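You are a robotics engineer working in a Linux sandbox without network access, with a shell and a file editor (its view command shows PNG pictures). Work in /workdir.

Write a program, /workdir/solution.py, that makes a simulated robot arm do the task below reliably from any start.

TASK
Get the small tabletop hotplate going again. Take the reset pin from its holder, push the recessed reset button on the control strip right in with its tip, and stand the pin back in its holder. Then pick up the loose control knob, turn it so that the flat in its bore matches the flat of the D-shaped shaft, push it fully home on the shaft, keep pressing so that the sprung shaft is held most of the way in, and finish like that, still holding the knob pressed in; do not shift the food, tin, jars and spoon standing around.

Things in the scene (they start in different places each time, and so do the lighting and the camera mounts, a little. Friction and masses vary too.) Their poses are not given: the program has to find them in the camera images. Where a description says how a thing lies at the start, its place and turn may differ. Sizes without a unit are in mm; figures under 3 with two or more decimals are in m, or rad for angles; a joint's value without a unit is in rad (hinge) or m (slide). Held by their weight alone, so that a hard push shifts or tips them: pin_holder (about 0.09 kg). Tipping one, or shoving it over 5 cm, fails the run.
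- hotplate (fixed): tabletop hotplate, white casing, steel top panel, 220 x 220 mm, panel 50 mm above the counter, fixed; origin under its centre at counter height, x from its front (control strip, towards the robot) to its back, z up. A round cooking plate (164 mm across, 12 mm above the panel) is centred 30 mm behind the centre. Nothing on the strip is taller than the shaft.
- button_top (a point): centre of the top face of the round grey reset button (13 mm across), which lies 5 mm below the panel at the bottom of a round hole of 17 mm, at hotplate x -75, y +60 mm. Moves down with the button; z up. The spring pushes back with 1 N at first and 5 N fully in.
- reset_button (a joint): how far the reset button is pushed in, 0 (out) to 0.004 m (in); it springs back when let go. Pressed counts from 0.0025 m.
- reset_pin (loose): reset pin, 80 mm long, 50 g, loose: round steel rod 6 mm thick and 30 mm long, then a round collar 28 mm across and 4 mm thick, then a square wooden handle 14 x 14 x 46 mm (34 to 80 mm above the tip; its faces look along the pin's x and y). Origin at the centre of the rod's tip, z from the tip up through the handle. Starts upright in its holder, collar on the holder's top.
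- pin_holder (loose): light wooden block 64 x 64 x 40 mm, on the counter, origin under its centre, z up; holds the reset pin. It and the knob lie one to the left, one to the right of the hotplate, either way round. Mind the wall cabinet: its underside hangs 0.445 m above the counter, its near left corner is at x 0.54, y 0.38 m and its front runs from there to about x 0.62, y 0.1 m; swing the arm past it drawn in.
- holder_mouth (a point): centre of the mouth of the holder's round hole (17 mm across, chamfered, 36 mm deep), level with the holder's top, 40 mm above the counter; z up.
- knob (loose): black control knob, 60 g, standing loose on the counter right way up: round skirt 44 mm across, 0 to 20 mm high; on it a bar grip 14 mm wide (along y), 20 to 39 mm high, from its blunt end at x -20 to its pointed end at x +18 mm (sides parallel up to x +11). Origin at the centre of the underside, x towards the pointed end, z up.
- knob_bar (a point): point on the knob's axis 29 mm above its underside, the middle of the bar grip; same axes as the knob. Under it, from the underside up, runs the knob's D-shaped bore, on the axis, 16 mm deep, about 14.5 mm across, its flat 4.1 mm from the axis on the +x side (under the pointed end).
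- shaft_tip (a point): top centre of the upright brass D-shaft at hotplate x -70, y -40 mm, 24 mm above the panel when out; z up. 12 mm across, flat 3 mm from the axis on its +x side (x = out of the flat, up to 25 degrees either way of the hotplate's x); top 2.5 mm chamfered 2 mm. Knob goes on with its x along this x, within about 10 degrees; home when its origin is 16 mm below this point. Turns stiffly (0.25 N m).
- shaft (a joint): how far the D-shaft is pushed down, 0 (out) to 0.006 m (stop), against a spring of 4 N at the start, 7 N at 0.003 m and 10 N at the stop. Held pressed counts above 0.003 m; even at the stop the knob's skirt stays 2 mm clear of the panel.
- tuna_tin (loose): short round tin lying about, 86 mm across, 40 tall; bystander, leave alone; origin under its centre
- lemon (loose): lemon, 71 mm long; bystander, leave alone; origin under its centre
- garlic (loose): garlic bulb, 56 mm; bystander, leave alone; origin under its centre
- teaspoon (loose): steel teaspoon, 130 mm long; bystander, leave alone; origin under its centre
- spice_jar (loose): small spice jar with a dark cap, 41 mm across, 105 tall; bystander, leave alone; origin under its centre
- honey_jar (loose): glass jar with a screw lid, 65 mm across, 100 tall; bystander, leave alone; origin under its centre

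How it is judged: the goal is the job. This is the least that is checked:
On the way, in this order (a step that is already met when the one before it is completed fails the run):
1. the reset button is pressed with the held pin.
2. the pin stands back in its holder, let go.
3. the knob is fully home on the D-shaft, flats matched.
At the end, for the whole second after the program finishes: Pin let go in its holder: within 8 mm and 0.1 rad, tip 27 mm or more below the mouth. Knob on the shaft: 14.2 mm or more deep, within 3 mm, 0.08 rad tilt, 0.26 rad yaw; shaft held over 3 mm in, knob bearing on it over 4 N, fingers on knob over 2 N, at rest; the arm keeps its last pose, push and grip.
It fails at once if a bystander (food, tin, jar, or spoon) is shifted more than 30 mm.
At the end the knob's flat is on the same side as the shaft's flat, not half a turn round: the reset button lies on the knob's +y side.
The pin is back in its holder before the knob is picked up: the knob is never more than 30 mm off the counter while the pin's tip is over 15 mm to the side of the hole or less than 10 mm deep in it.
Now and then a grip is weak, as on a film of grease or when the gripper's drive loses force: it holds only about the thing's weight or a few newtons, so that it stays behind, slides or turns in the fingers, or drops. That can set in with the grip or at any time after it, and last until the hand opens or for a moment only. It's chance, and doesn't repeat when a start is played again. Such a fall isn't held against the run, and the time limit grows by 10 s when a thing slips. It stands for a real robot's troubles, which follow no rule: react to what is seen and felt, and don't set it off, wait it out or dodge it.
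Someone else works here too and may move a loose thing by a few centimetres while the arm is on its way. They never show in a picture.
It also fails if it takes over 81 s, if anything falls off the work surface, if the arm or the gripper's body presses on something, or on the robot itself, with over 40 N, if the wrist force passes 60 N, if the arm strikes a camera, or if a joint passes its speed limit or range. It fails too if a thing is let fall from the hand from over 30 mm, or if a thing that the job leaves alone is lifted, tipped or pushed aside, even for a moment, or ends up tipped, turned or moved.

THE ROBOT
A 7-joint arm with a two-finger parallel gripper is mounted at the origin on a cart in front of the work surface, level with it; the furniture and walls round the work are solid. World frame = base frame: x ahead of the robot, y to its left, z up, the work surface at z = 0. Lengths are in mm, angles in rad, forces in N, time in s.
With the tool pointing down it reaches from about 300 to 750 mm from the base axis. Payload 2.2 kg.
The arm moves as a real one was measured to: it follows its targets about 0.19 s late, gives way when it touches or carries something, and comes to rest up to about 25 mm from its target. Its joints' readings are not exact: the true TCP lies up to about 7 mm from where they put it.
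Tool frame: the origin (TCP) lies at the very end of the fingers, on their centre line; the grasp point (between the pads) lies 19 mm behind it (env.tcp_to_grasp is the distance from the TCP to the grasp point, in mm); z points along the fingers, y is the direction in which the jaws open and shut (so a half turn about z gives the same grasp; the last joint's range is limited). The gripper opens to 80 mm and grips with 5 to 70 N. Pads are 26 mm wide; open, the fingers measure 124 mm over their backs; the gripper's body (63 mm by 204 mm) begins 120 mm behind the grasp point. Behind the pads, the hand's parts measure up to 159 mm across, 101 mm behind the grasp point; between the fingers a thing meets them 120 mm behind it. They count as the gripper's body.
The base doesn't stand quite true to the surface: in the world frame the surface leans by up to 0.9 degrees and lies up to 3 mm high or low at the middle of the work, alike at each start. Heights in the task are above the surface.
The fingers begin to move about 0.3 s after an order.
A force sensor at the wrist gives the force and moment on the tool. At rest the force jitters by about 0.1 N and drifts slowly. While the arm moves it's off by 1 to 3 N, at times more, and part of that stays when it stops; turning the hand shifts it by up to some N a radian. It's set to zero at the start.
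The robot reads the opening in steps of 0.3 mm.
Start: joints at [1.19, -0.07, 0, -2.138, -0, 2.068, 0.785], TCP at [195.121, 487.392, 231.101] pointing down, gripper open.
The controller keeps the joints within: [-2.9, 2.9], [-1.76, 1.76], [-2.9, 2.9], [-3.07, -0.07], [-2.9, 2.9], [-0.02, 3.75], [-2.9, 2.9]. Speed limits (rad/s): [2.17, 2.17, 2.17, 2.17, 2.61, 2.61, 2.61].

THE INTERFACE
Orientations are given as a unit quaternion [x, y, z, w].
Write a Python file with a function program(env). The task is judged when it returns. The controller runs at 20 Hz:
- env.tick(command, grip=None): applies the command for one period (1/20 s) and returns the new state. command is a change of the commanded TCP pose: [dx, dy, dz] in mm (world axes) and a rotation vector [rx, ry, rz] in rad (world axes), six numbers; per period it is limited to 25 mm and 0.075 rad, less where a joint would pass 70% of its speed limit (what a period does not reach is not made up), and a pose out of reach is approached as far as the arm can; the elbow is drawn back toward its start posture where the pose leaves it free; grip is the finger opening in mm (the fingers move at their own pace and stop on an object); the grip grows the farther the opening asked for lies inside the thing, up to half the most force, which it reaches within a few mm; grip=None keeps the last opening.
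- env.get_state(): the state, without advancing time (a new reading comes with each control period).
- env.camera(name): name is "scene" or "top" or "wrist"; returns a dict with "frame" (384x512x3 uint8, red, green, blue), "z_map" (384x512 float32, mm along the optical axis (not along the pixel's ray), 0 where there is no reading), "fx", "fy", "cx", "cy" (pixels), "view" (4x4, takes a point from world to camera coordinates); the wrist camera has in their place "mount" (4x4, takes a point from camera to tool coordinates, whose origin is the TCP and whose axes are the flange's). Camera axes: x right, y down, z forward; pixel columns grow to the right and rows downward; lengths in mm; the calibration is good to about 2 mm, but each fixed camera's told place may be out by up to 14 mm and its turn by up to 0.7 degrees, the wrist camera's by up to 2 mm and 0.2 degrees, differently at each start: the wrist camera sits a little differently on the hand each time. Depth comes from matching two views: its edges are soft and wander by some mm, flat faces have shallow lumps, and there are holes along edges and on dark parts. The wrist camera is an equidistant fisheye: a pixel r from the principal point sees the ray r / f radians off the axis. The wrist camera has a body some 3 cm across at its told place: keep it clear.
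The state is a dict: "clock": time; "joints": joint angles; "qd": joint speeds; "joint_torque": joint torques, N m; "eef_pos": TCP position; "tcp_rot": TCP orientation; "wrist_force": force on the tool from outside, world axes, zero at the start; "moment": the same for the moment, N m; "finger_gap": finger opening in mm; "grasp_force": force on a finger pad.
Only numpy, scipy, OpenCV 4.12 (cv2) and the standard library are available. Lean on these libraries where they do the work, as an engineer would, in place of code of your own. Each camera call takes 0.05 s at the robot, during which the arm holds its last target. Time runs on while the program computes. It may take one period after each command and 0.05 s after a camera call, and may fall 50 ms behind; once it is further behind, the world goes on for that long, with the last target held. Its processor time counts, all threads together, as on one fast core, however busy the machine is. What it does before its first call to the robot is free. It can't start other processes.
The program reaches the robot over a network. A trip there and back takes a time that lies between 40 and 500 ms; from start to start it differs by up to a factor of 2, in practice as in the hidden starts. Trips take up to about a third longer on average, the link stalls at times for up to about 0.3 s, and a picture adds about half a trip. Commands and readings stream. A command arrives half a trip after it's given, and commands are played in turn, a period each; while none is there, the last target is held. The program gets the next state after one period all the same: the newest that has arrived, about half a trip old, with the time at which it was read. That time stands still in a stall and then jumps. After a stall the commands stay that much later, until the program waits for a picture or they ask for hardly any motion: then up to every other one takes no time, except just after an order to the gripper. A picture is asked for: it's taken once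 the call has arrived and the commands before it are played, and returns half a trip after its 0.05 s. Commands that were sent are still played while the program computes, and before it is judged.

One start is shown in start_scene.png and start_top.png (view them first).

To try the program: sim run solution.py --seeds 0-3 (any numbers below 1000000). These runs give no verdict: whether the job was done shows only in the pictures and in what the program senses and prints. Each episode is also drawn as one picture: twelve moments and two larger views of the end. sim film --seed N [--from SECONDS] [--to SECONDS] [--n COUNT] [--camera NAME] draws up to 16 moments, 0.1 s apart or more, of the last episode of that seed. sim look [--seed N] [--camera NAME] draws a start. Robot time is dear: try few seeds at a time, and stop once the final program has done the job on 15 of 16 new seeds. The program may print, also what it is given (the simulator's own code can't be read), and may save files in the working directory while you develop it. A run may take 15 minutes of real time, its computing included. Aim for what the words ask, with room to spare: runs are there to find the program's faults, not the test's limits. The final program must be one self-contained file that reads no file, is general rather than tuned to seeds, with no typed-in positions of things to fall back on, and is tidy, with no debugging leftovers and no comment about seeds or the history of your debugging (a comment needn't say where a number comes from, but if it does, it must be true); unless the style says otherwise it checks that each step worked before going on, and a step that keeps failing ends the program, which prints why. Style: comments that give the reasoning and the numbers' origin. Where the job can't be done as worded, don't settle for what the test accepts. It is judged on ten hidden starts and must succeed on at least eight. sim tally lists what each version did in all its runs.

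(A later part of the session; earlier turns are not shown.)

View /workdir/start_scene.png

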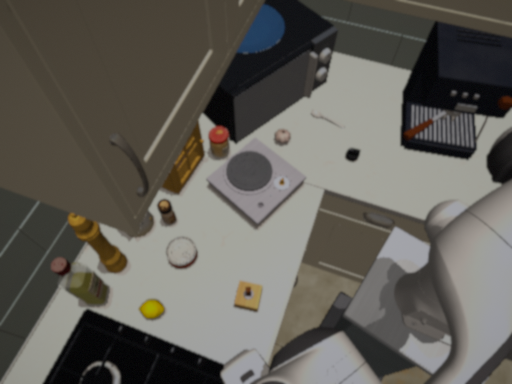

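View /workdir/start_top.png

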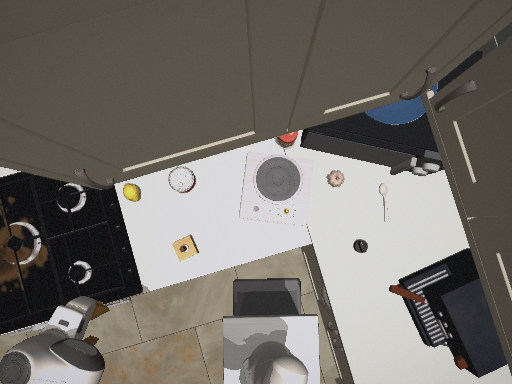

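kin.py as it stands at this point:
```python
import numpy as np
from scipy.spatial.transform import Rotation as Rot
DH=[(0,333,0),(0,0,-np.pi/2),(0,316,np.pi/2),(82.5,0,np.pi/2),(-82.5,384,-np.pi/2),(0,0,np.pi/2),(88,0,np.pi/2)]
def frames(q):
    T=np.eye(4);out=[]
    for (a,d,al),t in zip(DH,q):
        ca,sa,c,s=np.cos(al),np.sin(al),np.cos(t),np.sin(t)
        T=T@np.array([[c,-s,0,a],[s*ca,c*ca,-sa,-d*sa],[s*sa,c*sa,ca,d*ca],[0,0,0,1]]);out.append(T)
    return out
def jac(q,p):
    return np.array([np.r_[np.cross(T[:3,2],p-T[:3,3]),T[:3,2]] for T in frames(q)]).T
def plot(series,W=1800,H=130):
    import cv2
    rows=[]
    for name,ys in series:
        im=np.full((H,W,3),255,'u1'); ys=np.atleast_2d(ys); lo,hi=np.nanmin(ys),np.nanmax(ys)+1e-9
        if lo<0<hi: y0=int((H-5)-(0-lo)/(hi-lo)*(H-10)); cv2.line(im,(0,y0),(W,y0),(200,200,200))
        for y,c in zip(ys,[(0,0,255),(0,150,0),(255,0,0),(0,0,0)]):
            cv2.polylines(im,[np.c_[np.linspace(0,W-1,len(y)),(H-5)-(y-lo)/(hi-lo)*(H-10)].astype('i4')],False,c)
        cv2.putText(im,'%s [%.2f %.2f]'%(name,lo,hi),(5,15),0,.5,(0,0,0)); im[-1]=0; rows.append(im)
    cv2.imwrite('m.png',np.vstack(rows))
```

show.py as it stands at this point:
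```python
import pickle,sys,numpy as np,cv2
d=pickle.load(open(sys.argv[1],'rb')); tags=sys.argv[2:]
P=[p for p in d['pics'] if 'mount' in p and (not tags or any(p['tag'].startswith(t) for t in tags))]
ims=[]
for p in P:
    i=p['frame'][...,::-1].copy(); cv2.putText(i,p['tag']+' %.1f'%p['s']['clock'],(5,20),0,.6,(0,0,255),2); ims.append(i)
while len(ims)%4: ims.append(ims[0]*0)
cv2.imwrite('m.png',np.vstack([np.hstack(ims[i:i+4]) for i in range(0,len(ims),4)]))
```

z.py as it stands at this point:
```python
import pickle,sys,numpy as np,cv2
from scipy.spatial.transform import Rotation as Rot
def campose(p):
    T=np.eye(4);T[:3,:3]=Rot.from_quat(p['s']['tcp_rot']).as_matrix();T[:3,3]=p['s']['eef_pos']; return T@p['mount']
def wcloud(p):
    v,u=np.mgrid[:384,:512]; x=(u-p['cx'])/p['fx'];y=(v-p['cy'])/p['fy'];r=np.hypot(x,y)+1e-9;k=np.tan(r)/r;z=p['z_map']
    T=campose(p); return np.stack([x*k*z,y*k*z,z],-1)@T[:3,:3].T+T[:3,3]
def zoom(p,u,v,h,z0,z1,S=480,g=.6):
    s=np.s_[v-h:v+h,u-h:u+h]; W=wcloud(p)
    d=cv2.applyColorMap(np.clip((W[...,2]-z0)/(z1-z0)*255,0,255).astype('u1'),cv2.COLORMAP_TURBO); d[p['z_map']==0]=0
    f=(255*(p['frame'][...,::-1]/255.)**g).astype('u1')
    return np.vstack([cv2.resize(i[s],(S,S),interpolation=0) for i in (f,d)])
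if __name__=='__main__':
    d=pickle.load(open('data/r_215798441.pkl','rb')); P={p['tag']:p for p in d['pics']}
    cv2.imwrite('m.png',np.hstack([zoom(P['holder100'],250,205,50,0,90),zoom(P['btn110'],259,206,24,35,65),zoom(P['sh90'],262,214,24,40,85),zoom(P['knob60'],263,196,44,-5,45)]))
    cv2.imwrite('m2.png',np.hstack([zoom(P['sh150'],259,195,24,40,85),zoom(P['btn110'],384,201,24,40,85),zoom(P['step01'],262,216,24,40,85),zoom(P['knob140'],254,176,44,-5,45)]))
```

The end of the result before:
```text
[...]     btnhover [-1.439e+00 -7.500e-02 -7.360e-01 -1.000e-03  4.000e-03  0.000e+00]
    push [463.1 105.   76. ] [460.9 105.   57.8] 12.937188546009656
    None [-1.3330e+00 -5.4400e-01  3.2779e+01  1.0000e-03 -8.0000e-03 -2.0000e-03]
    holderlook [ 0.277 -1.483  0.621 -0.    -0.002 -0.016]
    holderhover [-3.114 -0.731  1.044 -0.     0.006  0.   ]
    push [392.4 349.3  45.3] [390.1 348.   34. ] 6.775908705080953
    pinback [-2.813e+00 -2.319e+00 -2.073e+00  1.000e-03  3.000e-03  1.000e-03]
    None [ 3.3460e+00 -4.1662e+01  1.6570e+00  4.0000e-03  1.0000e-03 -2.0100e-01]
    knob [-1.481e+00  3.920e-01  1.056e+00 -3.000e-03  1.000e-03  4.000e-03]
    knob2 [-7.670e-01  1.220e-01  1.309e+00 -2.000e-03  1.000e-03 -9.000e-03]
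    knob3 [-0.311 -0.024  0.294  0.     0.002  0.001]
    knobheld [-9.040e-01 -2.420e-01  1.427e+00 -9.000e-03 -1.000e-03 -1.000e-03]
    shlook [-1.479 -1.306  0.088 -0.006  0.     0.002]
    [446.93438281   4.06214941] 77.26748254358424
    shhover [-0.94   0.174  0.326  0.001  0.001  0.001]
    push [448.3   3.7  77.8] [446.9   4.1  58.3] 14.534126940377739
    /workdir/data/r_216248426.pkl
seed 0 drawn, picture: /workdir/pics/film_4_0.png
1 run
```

```bash
cd /workdir; cat > pl.py <<'E'
from kin import *; import pickle,sys
L=pickle.load(open(sys.argv[1],'rb'))['log']; a,b=(float(x) for x in sys.argv[2:4]); L=[l for l in L if a<=l['clock']<=b]
g=lambda k:np.array([l[k] for l in L])
plot([('z',[g('p')[:,2],g('eef_pos')[:,2]]),('e',np.clip(g('e')[:,:3].T,-5,5)),('er',np.clip(g('e')[:,3:].T,-.02,.02)),('trim',g('trim')[:,:3].T),('side246',g('side')[:,[1,3,5]].T),('side1357',g('side')[:,[0,2,4,6]].T),('F',g('wrist_force').T),('gap',[g('finger_gap'),g('grasp_force')])],H=150)
E
python3 show.py data/r_216248426.pkl; mv m.png m2.png; python3 pl.py data/r_216248426.pkl 0 60
```

View /workdir/m.png

View /workdir/m2.png

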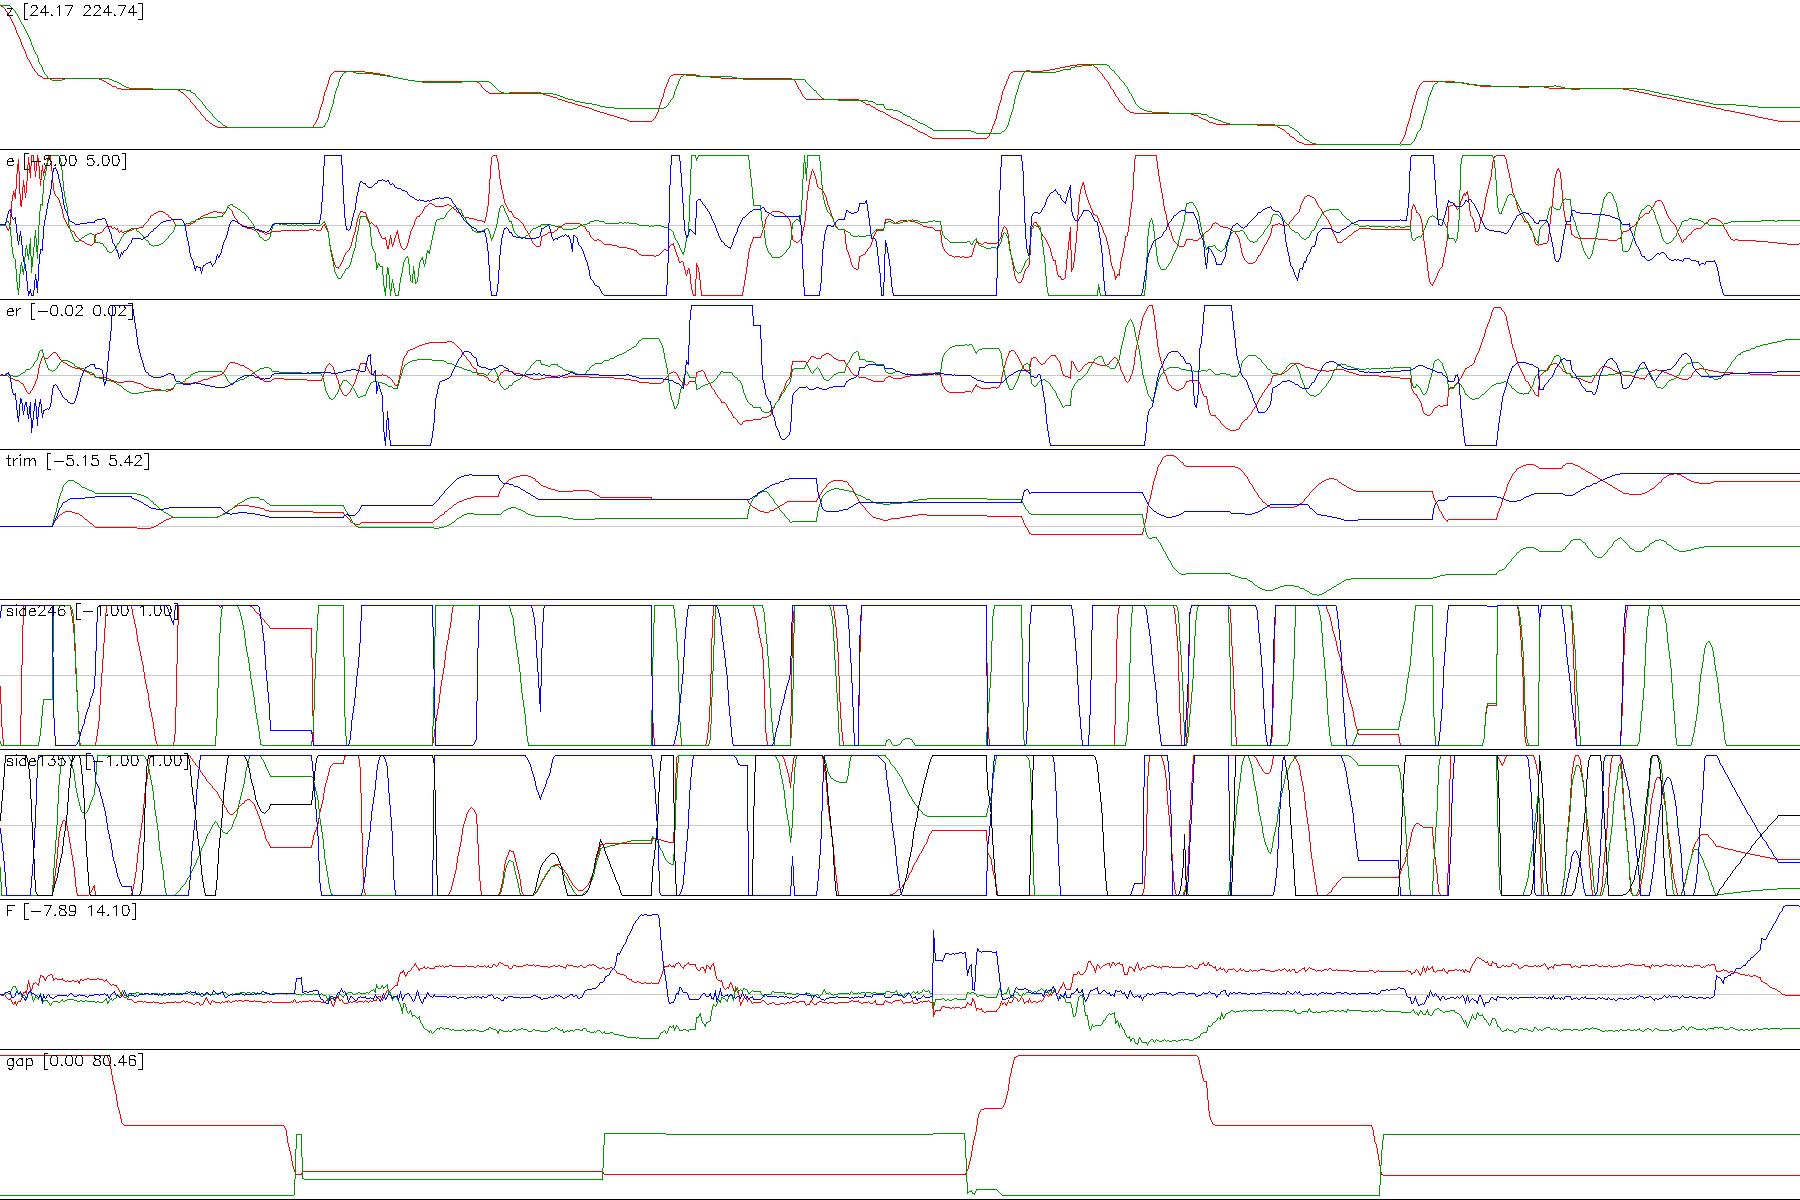

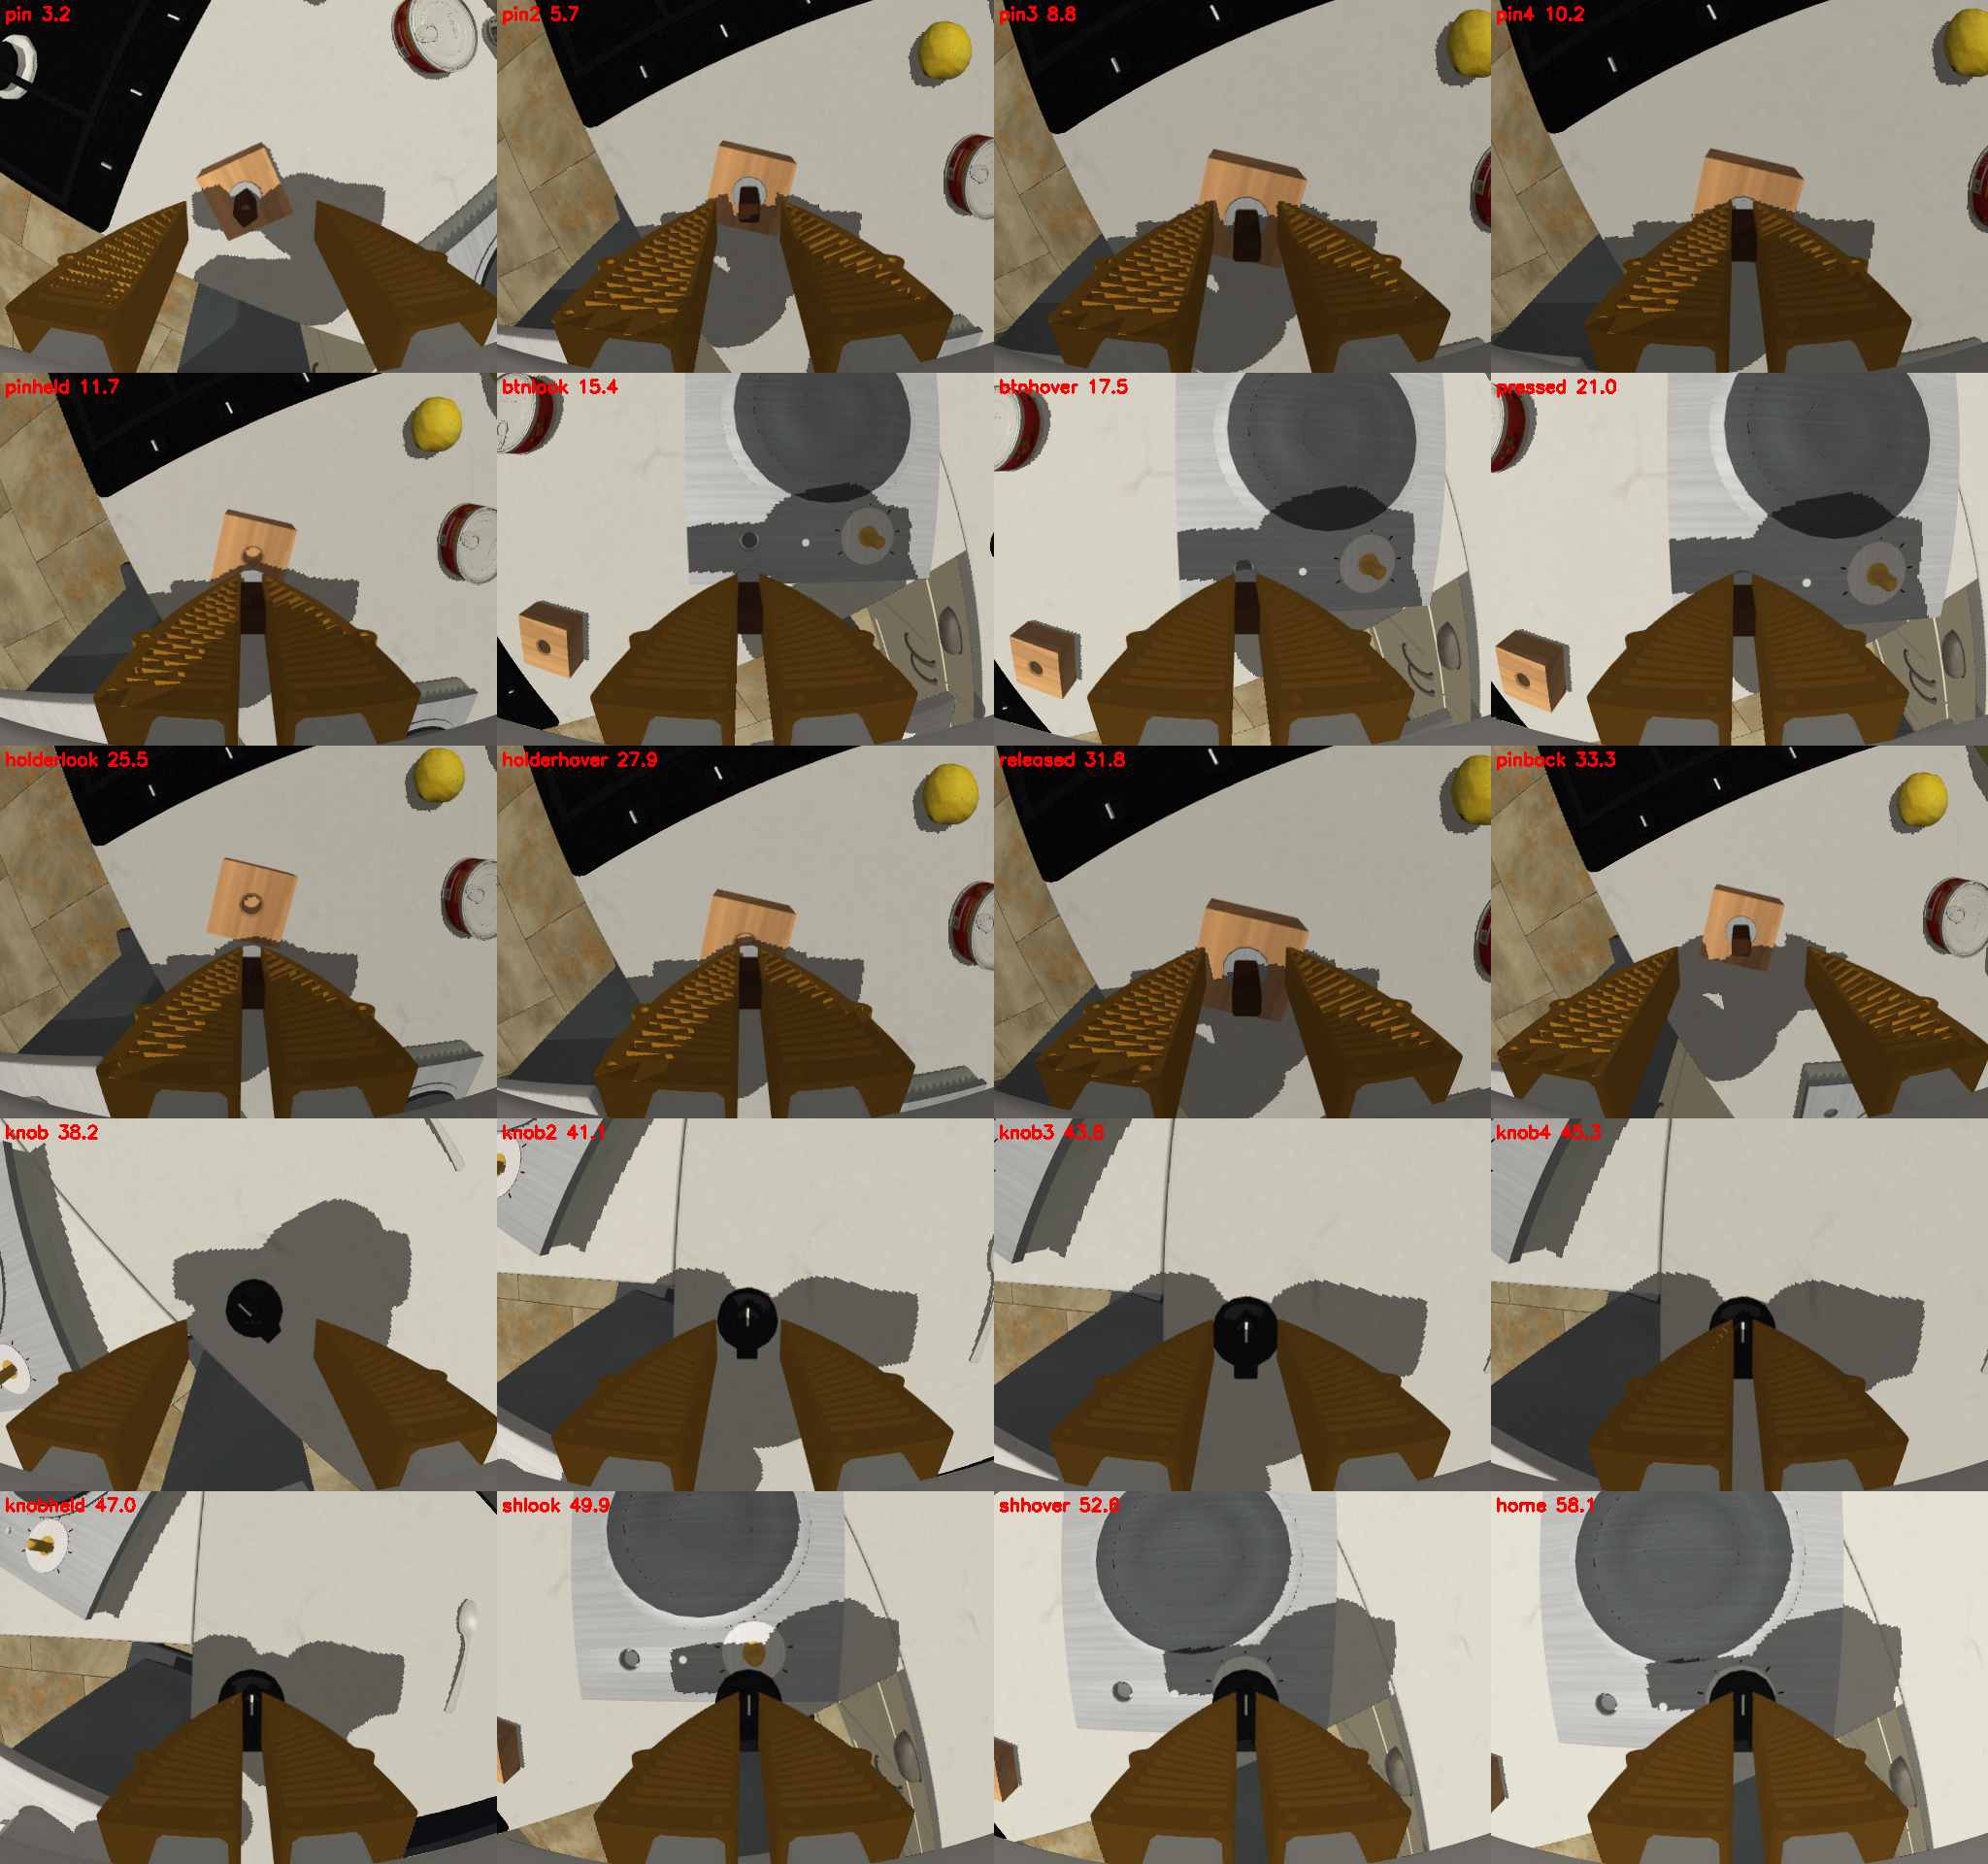

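```bash
cd /workdir; python3 pl.py data/r_216248426.pkl 47 60; python3 -c "
from z import *
np.set_printoptions(suppress=True,linewidth=200,precision=2)
d=pickle.load(open('data/r_216248426.pkl','rb')); P={p['tag']:p for p in d['pics']}
def zz(t,lo,hi,u=259,v=225,h=55): z=P[t]['s']['eef_pos'][2]; return zoom(P[t],u,v,h,z+lo,z+hi)
cv2.imwrite('m2.png',np.hstack([zz('pin3',-15,55),zz('btnlook',-15,55),zz('pressed',-15,55),zz('shlook',-15,30,v=215)]))
for l in d['log']:
  if (18.8<l['clock']<21.1 or 55.6<l['clock']<58.2 or 29.3<l['clock']<30.2) : print(round(l['clock'],2),l['p'],l['eef_pos'],l['wrist_force'],l['finger_gap'],round(l['grasp_force'],1))
"
```

View /workdir/m.png

View /workdir/m2.png

```text
18.83 [460.86 104.97  78.05] [461.02 104.93  84.21] [ 4.3  -5.25  0.7 ] 13.23 8.7
18.9 [460.86 104.97  77.3 ] [461.31 104.88  83.82] [ 4.62 -5.78  0.77] 13.23 8.7
18.93 [460.86 104.97  76.55] [461.43 104.84  83.69] [ 4.7  -5.79  0.9 ] 13.23 8.7
18.98 [460.86 104.97  75.8 ] [461.67 104.74  83.35] [ 4.66 -5.87  0.84] 13.23 8.7
19.05 [460.86 104.97  75.05] [461.86 104.69  82.79] [ 4.71 -5.93  0.97] 13.23 8.7
19.1 [460.86 104.97  74.3 ] [461.94 104.67  82.25] [ 4.65 -5.81  1.03] 13.23 8.7
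19.15 [460.86 104.97  73.55] [461.94 104.67  81.62] [ 4.56 -5.89  1.02] 13.23 8.7
19.2 [460.86 104.97  72.8 ] [461.92 104.66  80.91] [ 4.35 -5.68  1.26] 13.23 8.8
19.25 [460.86 104.97  72.05] [461.94 104.7   80.24] [ 4.19 -5.69  1.55] 13.23 8.9
19.3 [460.86 104.97  71.3 ] [461.99 104.69  79.64] [ 4.16 -5.79  1.86] 13.23 8.9
19.35 [460.86 104.97  70.55] [462.09 104.7   79.2 ] [ 4.25 -6.03  1.94] 13.23 8.9
19.4 [460.86 104.97  69.8 ] [462.23 104.76  78.9 ] [ 4.18 -5.7   2.21] 11.610000000000001 35.2
19.45 [460.86 104.97  69.05] [462.27 104.86  78.6 ] [ 4.03 -6.02  2.85] 11.610000000000001 35.1
19.5 [460.86 104.97  68.3 ] [462.24 104.88  78.32] [ 4.18 -6.07  3.09] 11.610000000000001 35.1
19.53 [460.86 104.97  67.55] [462.26 104.88  78.14] [ 4.16 -6.06  3.26] 11.610000000000001 35.1
19.6 [460.86 104.97  66.8 ] [462.28 104.86  77.76] [ 4.32 -5.96  3.58] 11.610000000000001 35.1
19.64 [460.86 104.97  66.05] [462.3  104.85  77.5 ] [ 4.09 -5.86  4.  ] 11.610000000000001 35.1
19.7 [460.86 104.97  65.3 ] [462.32 104.84  77.15] [ 4.03 -6.18  4.22] 11.610000000000001 35.1
19.74 [460.86 104.97  64.55] [462.32 104.85  76.86] [ 3.74 -6.19  4.67] 11.610000000000001 35.1
19.8 [460.86 104.97  63.8 ] [462.39 104.86  76.58] [ 3.4  -6.3   6.48] 11.610000000000001 35.2
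19.85 [460.86 104.97  63.05] [462.45 104.82  76.59] [ 3.33 -6.32  6.26] 11.610000000000001 35.2
19.88 [460.86 104.97  62.3 ] [462.43 104.82  76.55] [ 3.2  -6.39  6.62] 11.610000000000001 35.2
19.94 [460.86 104.97  61.55] [462.48 104.83  76.53] [ 3.12 -6.48  7.25] 11.610000000000001 35.2
19.99 [460.86 104.97  60.8 ] [462.48 104.82  76.45] [ 3.08 -6.49  7.91] 11.610000000000001 35.2
20.03 [460.86 104.97  60.05] [462.5  104.83  76.4 ] [ 2.88 -6.56  8.29] 11.610000000000001 35.2
20.1 [460.86 104.97  59.3 ] [462.55 104.82  76.36] [ 2.61 -6.65  9.09] 11.610000000000001 35.2
20.14 [460.86 104.97  58.55] [462.55 104.83  76.29] [ 2.47 -6.73  9.54] 11.610000000000001 35.2
20.19 [460.86 104.97  57.8 ] [462.58 104.83  76.26] [ 2.41 -6.65 10.12] 11.610000000000001 35.3
20.25 [460.86 104.97  57.8 ] [462.63 104.85  76.2 ] [ 2.12 -6.69 10.62] 11.610000000000001 35.3
20.3 [460.86 104.97  57.8 ] [462.66 104.83  76.16] [ 1.99 -6.74 11.24] 11.610000000000001 35.3
20.34 [460.86 104.97  57.8 ] [462.69 104.89  76.14] [ 1.94 -6.89 11.61] 11.610000000000001 35.3
20.4 [460.86 104.97  57.8 ] [462.82 104.93  76.12] [ 2.03 -6.76 11.83] 11.610000000000001 35.3
20.45 [460.86 104.97  57.8 ] [462.95 105.01  76.07] [ 1.86 -6.85 12.29] 11.610000000000001 35.3
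20.5 [460.86 104.97  57.8 ] [463.01 105.03  76.04] [ 1.84 -6.91 12.55] 11.610000000000001 35.3
20.55 [460.86 104.97  57.8 ] [463.05 105.03  76.04] [ 1.77 -6.89 12.5 ] 11.610000000000001 35.3
20.6 [460.86 104.97  57.8 ] [463.06 105.03  76.04] [ 1.88 -6.92 12.58] 11.610000000000001 35.3
20.65 [460.86 104.97  57.8 ] [463.05 105.01  76.03] [ 1.81 -6.84 12.61] 11.610000000000001 35.3
20.7 [460.86 104.97  57.8 ] [463.01 105.02  76.01] [ 1.83 -6.84 12.5 ] 11.610000000000001 35.3
20.74 [460.86 104.97  57.8 ] [463.05 105.04  76.03] [ 1.81 -6.88 12.44] 11.610000000000001 35.3
20.8 [460.86 104.97  57.8 ] [463.06 105.03  76.04] [ 1.89 -6.9  12.52] 11.610000000000001 35.3
21.06 [460.86 104.97  58.93] [463.06 105.05  76.05] [ 1.84 -6.9  12.56] 11.610000000000001 35.3
29.32 [390.13 348.04  52.78] [389.85 347.78  65.6 ] [-1.3   0.08 -0.01] 11.610000000000001 35.0
29.35 [390.13 348.04  51.53] [389.84 347.74  64.66] [-1.16  0.35  0.14] 11.610000000000001 35.0
29.42 [390.13 348.04  50.28] [389.85 347.7   62.88] [-1.17  0.05  0.02] 11.610000000000001 35.0
29.48 [390.13 348.04  49.03] [389.88 347.68  61.37] [-0.95  0.36 -0.54] 11.610000000000001 35.0
29.51 [390.13 348.04  47.78] [389.9  347.7   60.55] [-1.37  0.53 -0.48] 11.610000000000001 35.0
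29.57 [390.13 348.04  46.53] [389.92 347.74  59.11] [-1.36  0.27 -0.28] 11.610000000000001 35.0
29.62 [390.13 348.04  45.28] [389.97 347.72  57.68] [-1.33  0.54 -0.84] 11.610000000000001 35.0
29.68 [390.13 348.04  44.03] [390.04 347.78  56.49] [-1.22  0.26 -0.56] 11.610000000000001 35.0
29.72 [390.13 348.04  42.78] [390.09 347.84  55.49] [-1.07  0.29 -0.6 ] 11.610000000000001 35.0
29.77 [390.13 348.04  41.53] [390.14 347.86  54.27] [-1.22  0.55 -0.22] 11.610000000000001 35.0
29.82 [390.13 348.04  40.28] [390.21 347.88  52.83] [-1.05  0.77 -0.17] 11.610000000000001 35.0
29.88 [390.13 348.04  39.03] [390.26 347.87  51.59] [-1.1   0.51 -0.44] 11.610000000000001 35.0
29.92 [390.13 348.04  37.78] [390.29 347.85  50.55] [-1.07  0.57 -0.49] 11.610000000000001 35.0
29.98 [390.13 348.04  36.53] [390.33 347.8   49.07] [-0.92  0.64 -0.49] 11.610000000000001 35.0
30.02 [390.13 348.04  35.28] [390.3  347.8   47.81] [-1.22  0.21 -0.27] 11.610000000000001 35.0
30.07 [390.13 348.04  34.03] [390.31 347.76  46.77] [-1.03  0.04 -0.24] 11.610000000000001 35.0
30.12 [390.13 348.04  34.03] [390.37 347.74  45.41] [-3.45 -2.19 10.05] 11.610000000000001 35.3
30.15 [390.13 348.04  34.03] [390.5  347.81  45.38] [-2.41 -0.72  5.43] 11.610000000000001 35.1
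30.15 [390.13 348.04  34.03] [390.5  347.81  45.38] [-2.41 -0.72  5.43] 11.610000000000001 35.1
30.15 [390.13 348.04  34.03] [390.5  347.81  45.38] [-2.41 -0.72  5.43] 11.610000000000001 35.1
30.15 [390.13 348.04  34.03] [390.5  347.81  45.38] [-2.41 -0.72  5.43] 11.610000000000001 35.1
55.64 [446.93   4.06  74.77] [446.92   4.04  82.24] [ 4.02 -5.37  1.74] 11.07 35.0
55.69 [446.93   4.06  74.27] [447.18   3.97  82.21] [ 3.78 -5.39  2.73] 11.07 35.0
55.73 [446.93   4.06  73.77] [447.35   3.92  82.18] [ 3.8  -5.44  2.66] 11.07 35.0
55.79 [446.93   4.06  73.27] [447.66   3.88  82.21] [ 3.55 -5.46  2.95] 11.07 35.0
55.83 [446.93   4.06  72.77] [447.82   3.87  82.14] [ 3.6  -5.14  3.01] 11.07 35.0
55.89 [446.93   4.06  72.27] [448.     3.83  81.99] [ 3.64 -5.15  3.28] 11.07 35.0
55.94 [446.93   4.06  71.77] [448.01   3.82  81.76] [ 3.51 -5.36  3.29] 11.07 35.0
55.99 [446.93   4.06  71.27] [448.01   3.84  81.49] [ 3.49 -5.41  3.88] 11.07 35.0
56.03 [446.93   4.06  70.77] [448.01   3.81  81.28] [ 3.57 -5.41  4.1 ] 11.07 35.0
56.09 [446.93   4.06  70.27] [448.02   3.83  81.04] [ 3.39 -5.56  4.12] 11.07 35.0
56.13 [446.93   4.06  69.77] [448.01   3.79  80.86] [ 3.25 -5.49  4.16] 11.07 35.0
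56.19 [446.93   4.06  69.27] [448.04   3.8   80.63] [ 3.16 -5.54  4.27] 11.07 35.0
56.24 [446.93   4.06  68.77] [448.03   3.81  80.43] [ 3.11 -5.55  4.55] 11.07 35.0
56.29 [446.93   4.06  68.27] [448.04   3.83  80.22] [ 3.   -5.45  4.61] 11.07 35.0
56.33 [446.93   4.06  67.77] [448.05   3.82  80.05] [ 3.09 -5.41  4.95] 11.07 35.0
56.38 [446.93   4.06  67.27] [448.03   3.8   79.84] [ 3.12 -5.59  5.36] 11.07 35.0
56.44 [446.93   4.06  66.77] [448.05   3.8   79.55] [ 2.92 -5.45  5.53] 11.07 35.0
56.49 [446.93   4.06  66.27] [448.05   3.81  79.32] [ 2.92 -5.61  5.84] 11.07 35.0
56.54 [446.93   4.06  65.77] [448.06   3.79  79.1 ] [ 3.02 -5.5   6.02] 11.07 35.0
56.59 [446.93   4.06  65.27] [448.07   3.78  78.89] [ 2.98 -5.41  6.34] 11.07 35.0
56.64 [446.93   4.06  64.77] [448.09   3.78  78.68] [ 2.86 -5.24  6.55] 11.07 35.0
56.69 [446.93   4.06  64.27] [448.1    3.79  78.46] [ 2.67 -5.38  6.76] 11.07 35.0
56.74 [446.93   4.06  63.77] [448.1    3.78  78.24] [ 2.72 -5.49  7.08] 11.07 35.0
56.79 [446.93   4.06  63.27] [448.1    3.77  78.02] [ 2.03 -5.42  8.78] 11.07 35.0
56.84 [446.93   4.06  62.77] [448.13   3.77  78.02] [ 1.87 -5.37  8.67] 11.07 35.0
56.89 [446.93   4.06  62.27] [448.14   3.75  78.01] [ 1.69 -5.32  8.69] 11.07 35.0
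56.94 [446.93   4.06  61.77] [448.14   3.76  78.  ] [ 1.62 -5.29  9.15] 11.07 35.0
56.98 [446.93   4.06  61.27] [448.16   3.75  78.  ] [ 1.48 -5.44  9.59] 11.07 35.0
57.04 [446.93   4.06  60.77] [448.19   3.76  77.97] [ 1.2  -5.29 10.12] 11.07 35.0
57.09 [446.93   4.06  60.27] [448.21   3.76  77.97] [ 1.02 -5.3  10.64] 11.07 35.0
57.12 [446.93   4.06  59.77] [448.18   3.76  77.93] [ 0.98 -5.31 10.98] 11.07 35.0
57.18 [446.93   4.06  59.27] [448.2    3.78  77.92] [ 0.86 -5.25 11.39] 11.07 35.0
57.24 [446.93   4.06  58.77] [448.23   3.75  77.91] [ 0.62 -5.35 11.91] 11.07 35.0
57.28 [446.93   4.06  58.27] [448.23   3.75  77.89] [ 0.48 -5.33 12.38] 11.07 35.0
57.34 [446.93   4.06  58.27] [448.24   3.73  77.87] [ 0.29 -5.45 12.9 ] 11.07 35.0
57.39 [446.93   4.06  58.27] [448.23   3.73  77.84] [ 0.11 -5.32 13.28] 11.07 35.0
57.44 [446.93   4.06  58.27] [448.29   3.75  77.86] [ 0.04 -5.24 13.8 ] 11.07 35.0
57.49 [446.93   4.06  58.27] [448.28   3.75  77.83] [-0.06 -5.28 13.99] 11.07 35.0
57.54 [446.93   4.06  58.27] [448.31   3.75  77.85] [-0.08 -5.33 14.05] 11.07 35.0
57.58 [446.93   4.06  58.27] [448.32   3.76  77.85] [-0.04 -5.24 14.06] 11.07 35.0
57.58 [446.93   4.06  58.27] [448.32   3.76  77.85] [-0.04 -5.24 14.06] 11.07 35.0
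57.69 [446.93   4.06  58.27] [448.31   3.73  77.86] [-0.11 -5.33 14.1 ] 11.07 35.0
57.74 [446.93   4.06  58.27] [448.31   3.74  77.84] [-0.17 -5.31 14.04] 11.07 35.0
57.79 [446.93   4.06  58.27] [448.3    3.74  77.84] [-0.07 -5.37 14.1 ] 11.07 35.0
57.84 [446.93   4.06  58.27] [448.31   3.71  77.84] [-0.06 -5.3  13.99] 11.07 35.0
57.87 [446.93   4.06  58.27] [448.27   3.74  77.83] [-0.04 -5.25 13.9 ] 11.07 35.0
```

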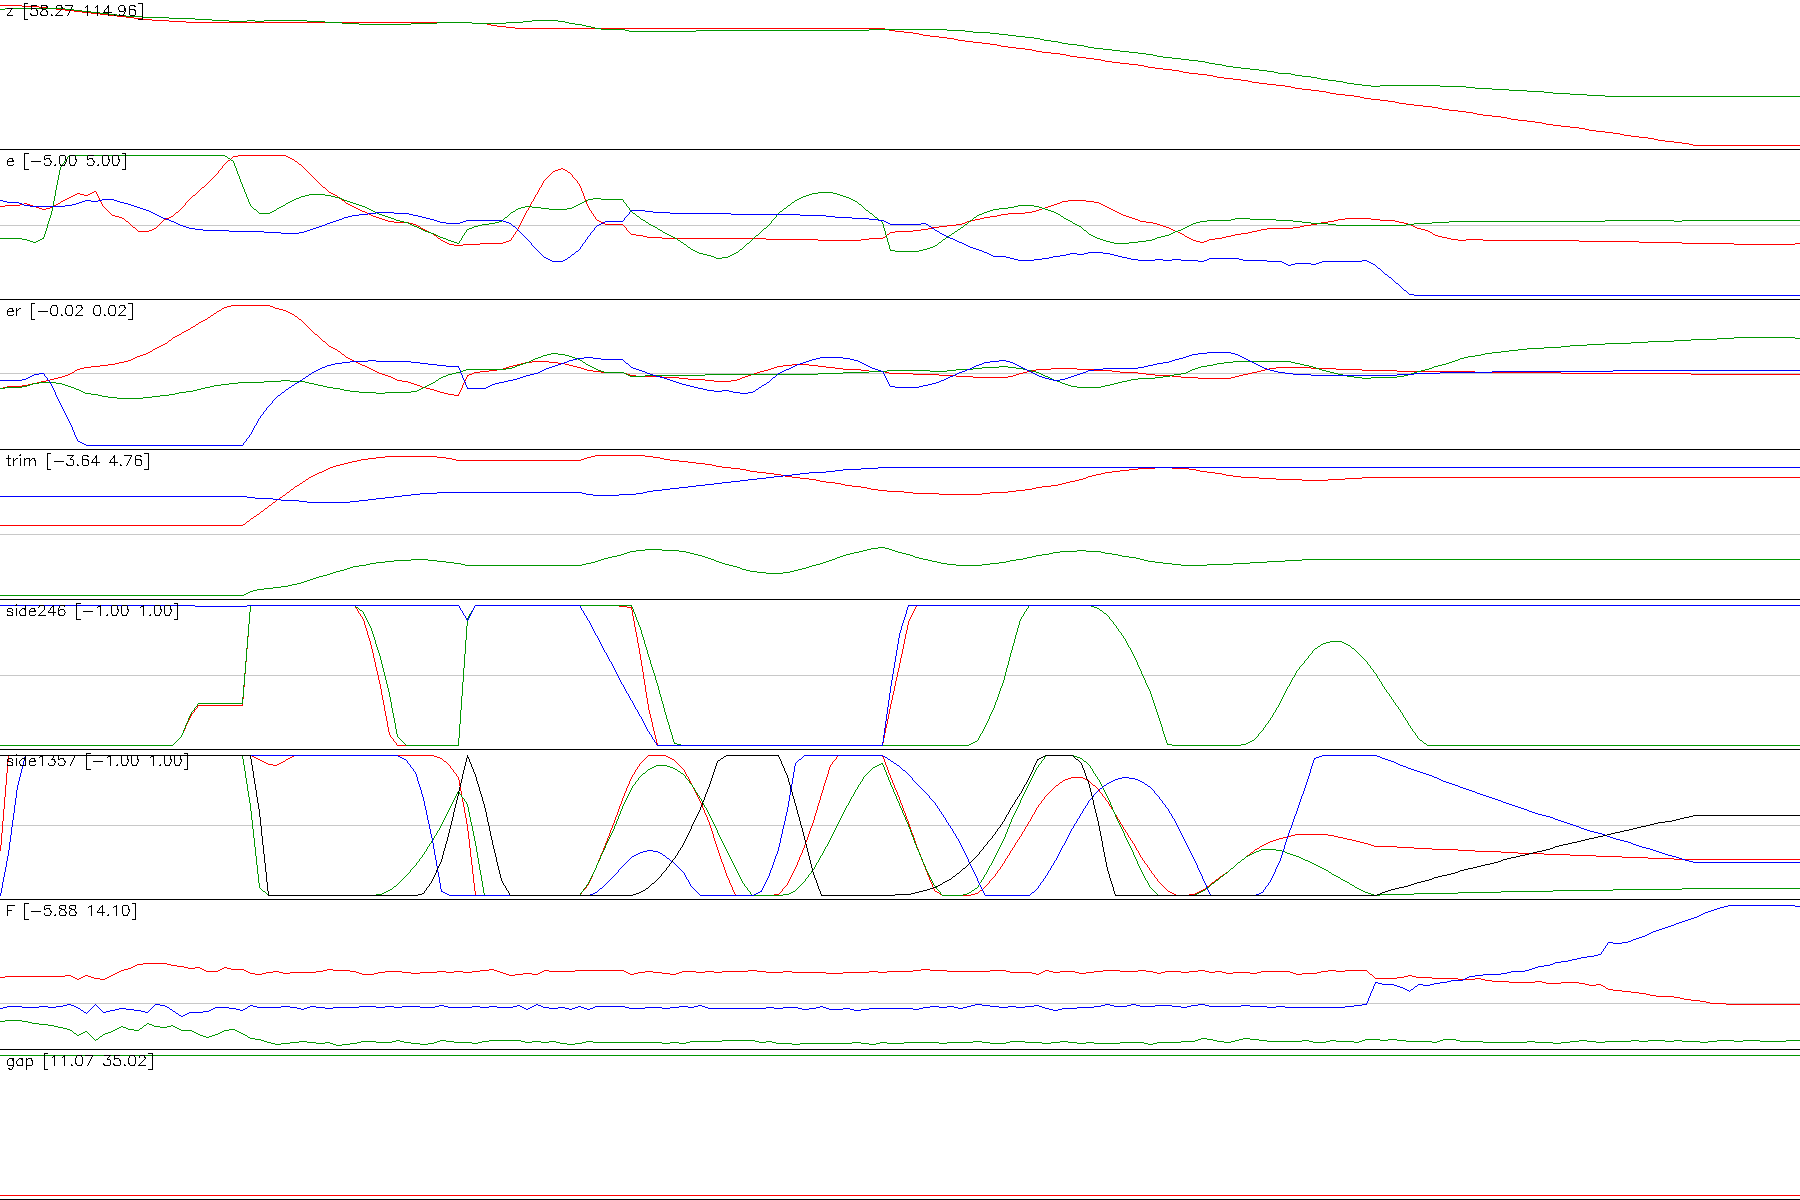

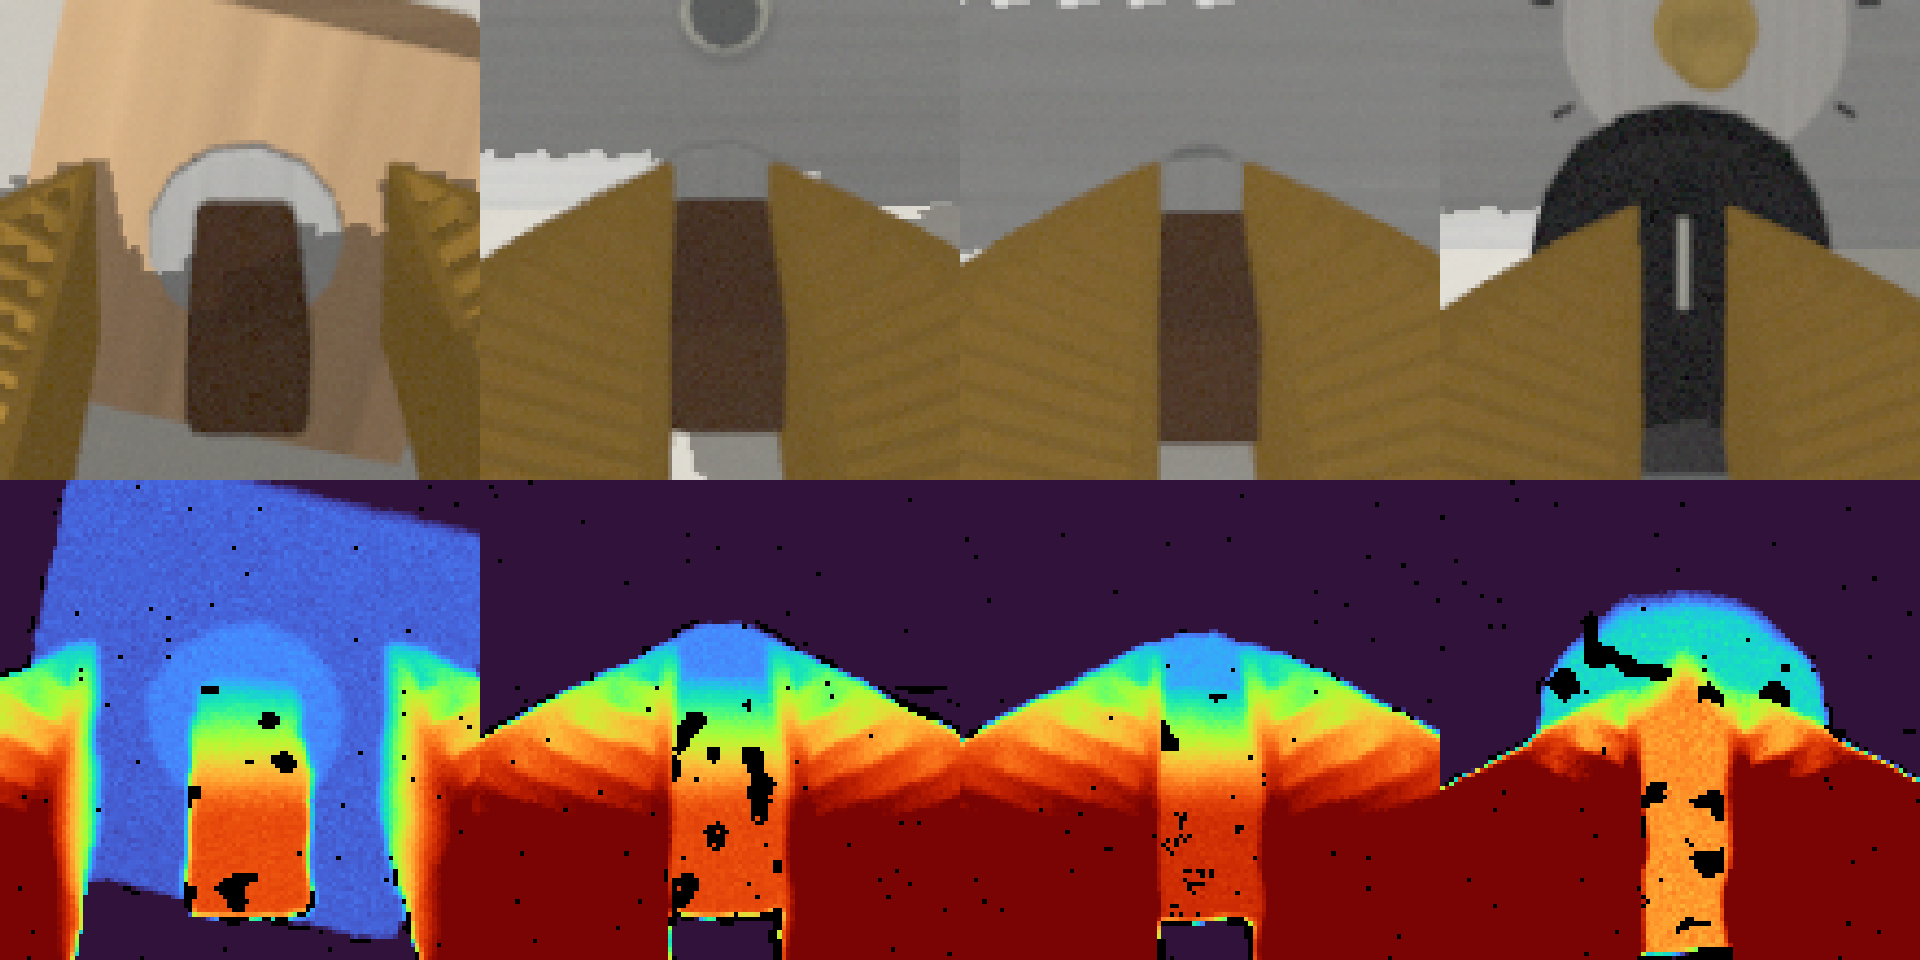

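```bash
cd /workdir; cat > a2.py <<'E'
from z import *
np.set_printoptions(suppress=True,linewidth=200,precision=2)
d=pickle.load(open('data/r_216248426.pkl','rb')); P={p['tag']:p for p in d['pics']}
for l in d['log']:
  if 55.2<l['clock']<55.7: print(round(l['clock'],2),l['eef_pos'],l['wrist_force'])
for t in ('knob3','knob4','knobheld','shlook','shhover','home','pin3','pin4','btnlook','btnhover','pressed','holderhover','released'):
    p=P[t];W=wcloud(p);s=p['s'];R=Rot.from_quat(s['tcp_rot']).as_matrix();T=(W-s['eef_pos'])@R;ok=p['z_map']>0
    top=ok&(abs(T[...,1])<3)&(abs(T[...,0])<(10 if t[0] in 'ks' or t=='home' else 4))&(T[...,2]<-5)&(T[...,2]>-60)
    sk=ok&(abs(T[...,1])<3)&(T[...,0]>9)&(T[...,0]<21)&(abs(T[...,2]-2)<6)
    pan=ok&(abs(T[...,1])<45)&(T[...,0]>15)&(T[...,0]<30)&(T[...,2]>15)
    f=ok&(T[...,2]<-10)&(T[...,2]>-40)&(abs(T[...,1])<60)&(T[...,0]>11)
    print(t,s['eef_pos'][2].round(1),'top',np.median(T[top][:,2]).round(1),'skirt',np.median(T[sk][:,2]).round(1),'panel',np.median(T[pan][:,2]).round(1),np.median(W[pan][:,2]).round(1), 'fing',np.median(T[f&(T[...,1]>0)],0),np.median(T[f&(T[...,1]<0)],0))
for t in ('pin','pin3','btnlook','shlook','home'):
    hsv=cv2.cvtColor(P[t]['frame'],cv2.COLOR_RGB2HSV); print(t,[hsv[v,u] for u,v in((259,250),(259,235),(200,260),(262,166),(259,192),(250,165),(200,130))])
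E
python3 a2.py
```

```text
55.23 [446.54   4.09  83.88] [ 4.6  -5.35 -0.54]
55.28 [446.47   4.13  83.34] [ 4.75 -5.35 -0.43]
55.33 [446.47   4.11  82.84] [ 4.8  -5.49 -0.22]
55.38 [446.49   4.13  82.34] [ 4.79 -5.14 -0.08]
55.44 [446.57   4.09  82.15] [ 3.59 -5.15  2.98]
55.49 [446.62   4.08  82.18] [ 3.63 -5.23  2.79]
55.54 [446.62   4.09  82.18] [ 3.65 -5.16  2.76]
55.58 [446.73   4.08  82.22] [ 3.82 -5.19  2.32]
55.64 [446.92   4.04  82.24] [ 4.02 -5.37  1.74]
55.69 [447.18   3.97  82.21] [ 3.78 -5.39  2.73]
knob3 24.2 top -17.6 skirt 1.2 panel 21.0 3.2 fing [ 12.19   3.62 -17.34] [ 11.42 -19.13 -17.37]
knob4 24.2 top -17.7 skirt 1.0 panel 21.0 3.2 fing [ 11.88   3.56 -17.76] [ 11.54  -4.01 -17.64]
knobheld 113.1 top -17.5 skirt 1.0 panel 109.3 3.7 fing [ 11.74   2.46 -18.24] [ 11.32  -5.57 -21.63]
shlook 107.8 top -17.6 skirt 1.0 panel 54.0 53.8 fing [ 12.02   3.12 -17.39] [ 11.48  -4.29 -17.65]
shhover 105.2 top -17.6 skirt 1.2 panel 51.1 54.1 fing [ 12.49   3.   -17.37] [ 11.47  -4.   -17.56]
home 77.8 top -17.9 skirt 1.4 panel 24.1 53.9 fing [ 12.25   2.97 -17.5 ] [ 11.44  -5.06 -18.05]
pin3 49.1 top -42.6 skirt 6.6 panel 45.9 3.2 fing [ 11.23  35.95 -35.28] [ 11.17 -27.74 -25.2 ]
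pin4 48.9 top -43.2 skirt 6.3 panel 45.8 3.2 fing [ 11.07  15.8  -28.14] [ 11.16 -11.49 -28.39]
btnlook 115.4 top -43.1 skirt 2.9 panel 62.2 53.2 fing [ 11.13   8.13 -30.8 ] [ 11.23 -17.41 -31.6 ]
btnhover 98.6 top -43.1 skirt 2.7 panel 45.3 53.4 fing [ 11.11  13.51 -22.14] [ 11.19 -15.68 -28.54]
pressed 76.0 top -46.6 skirt -0.1 panel 23.0 53.3 fing [ 11.06  11.6  -31.46] [ 11.13  -8.35 -31.58]
holderhover 87.6 top -46.6 skirt -0.2 panel 45.8 41.9 fing [ 11.15  19.99 -34.47] [ 11.15  -7.12 -30.17]
released 40.4 top -51.2 skirt -1.8 panel 37.7 2.9 fing [ 11.17  39.87 -32.29] [ 11.21 -26.25 -23.45]
pin [array([ 21,  21, 205], dtype=uint8), array([ 14, 136,  92], dtype=uint8), array([ 21,  23, 208], dtype=uint8), array([ 16, 134, 205], dtype=uint8), array([ 25,   9, 180], dtype=uint8), array([ 15, 134, 202], dtype=uint8), array([ 21,  21, 209], dtype=uint8)]
pin3 [array([ 11, 161,  27], dtype=uint8), array([  8, 170,  24], dtype=uint8), array([ 17, 208,  86], dtype=uint8), array([ 13, 134,  93], dtype=uint8), array([ 15, 137, 173], dtype=uint8), array([ 15, 135,  96], dtype=uint8), array([ 24,  23, 175], dtype=uint8)]
btnlook [array([ 12, 173,  34], dtype=uint8), array([ 10, 135,  34], dtype=uint8), array([ 17, 207,  79], dtype=uint8), array([90, 11, 46], dtype=uint8), array([10, 10, 76], dtype=uint8), array([ 0,  3, 76], dtype=uint8), array([ 24,   6, 199], dtype=uint8)]
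shlook [array([30, 20, 13], dtype=uint8), array([20, 64, 12], dtype=uint8), array([ 18, 211,  81], dtype=uint8), array([ 19, 182,  87], dtype=uint8), array([75, 68, 15], dtype=uint8), array([ 19,  19, 108], dtype=uint8), array([ 24,   6, 205], dtype=uint8)]
home [array([135,  36,  14], dtype=uint8), array([60, 21, 12], dtype=uint8), array([ 18, 203,  94], dtype=uint8), array([ 30,   4, 203], dtype=uint8), array([90, 16, 16], dtype=uint8), array([ 30,   5, 215], dtype=uint8), array([90,  3, 94], dtype=uint8)]
```

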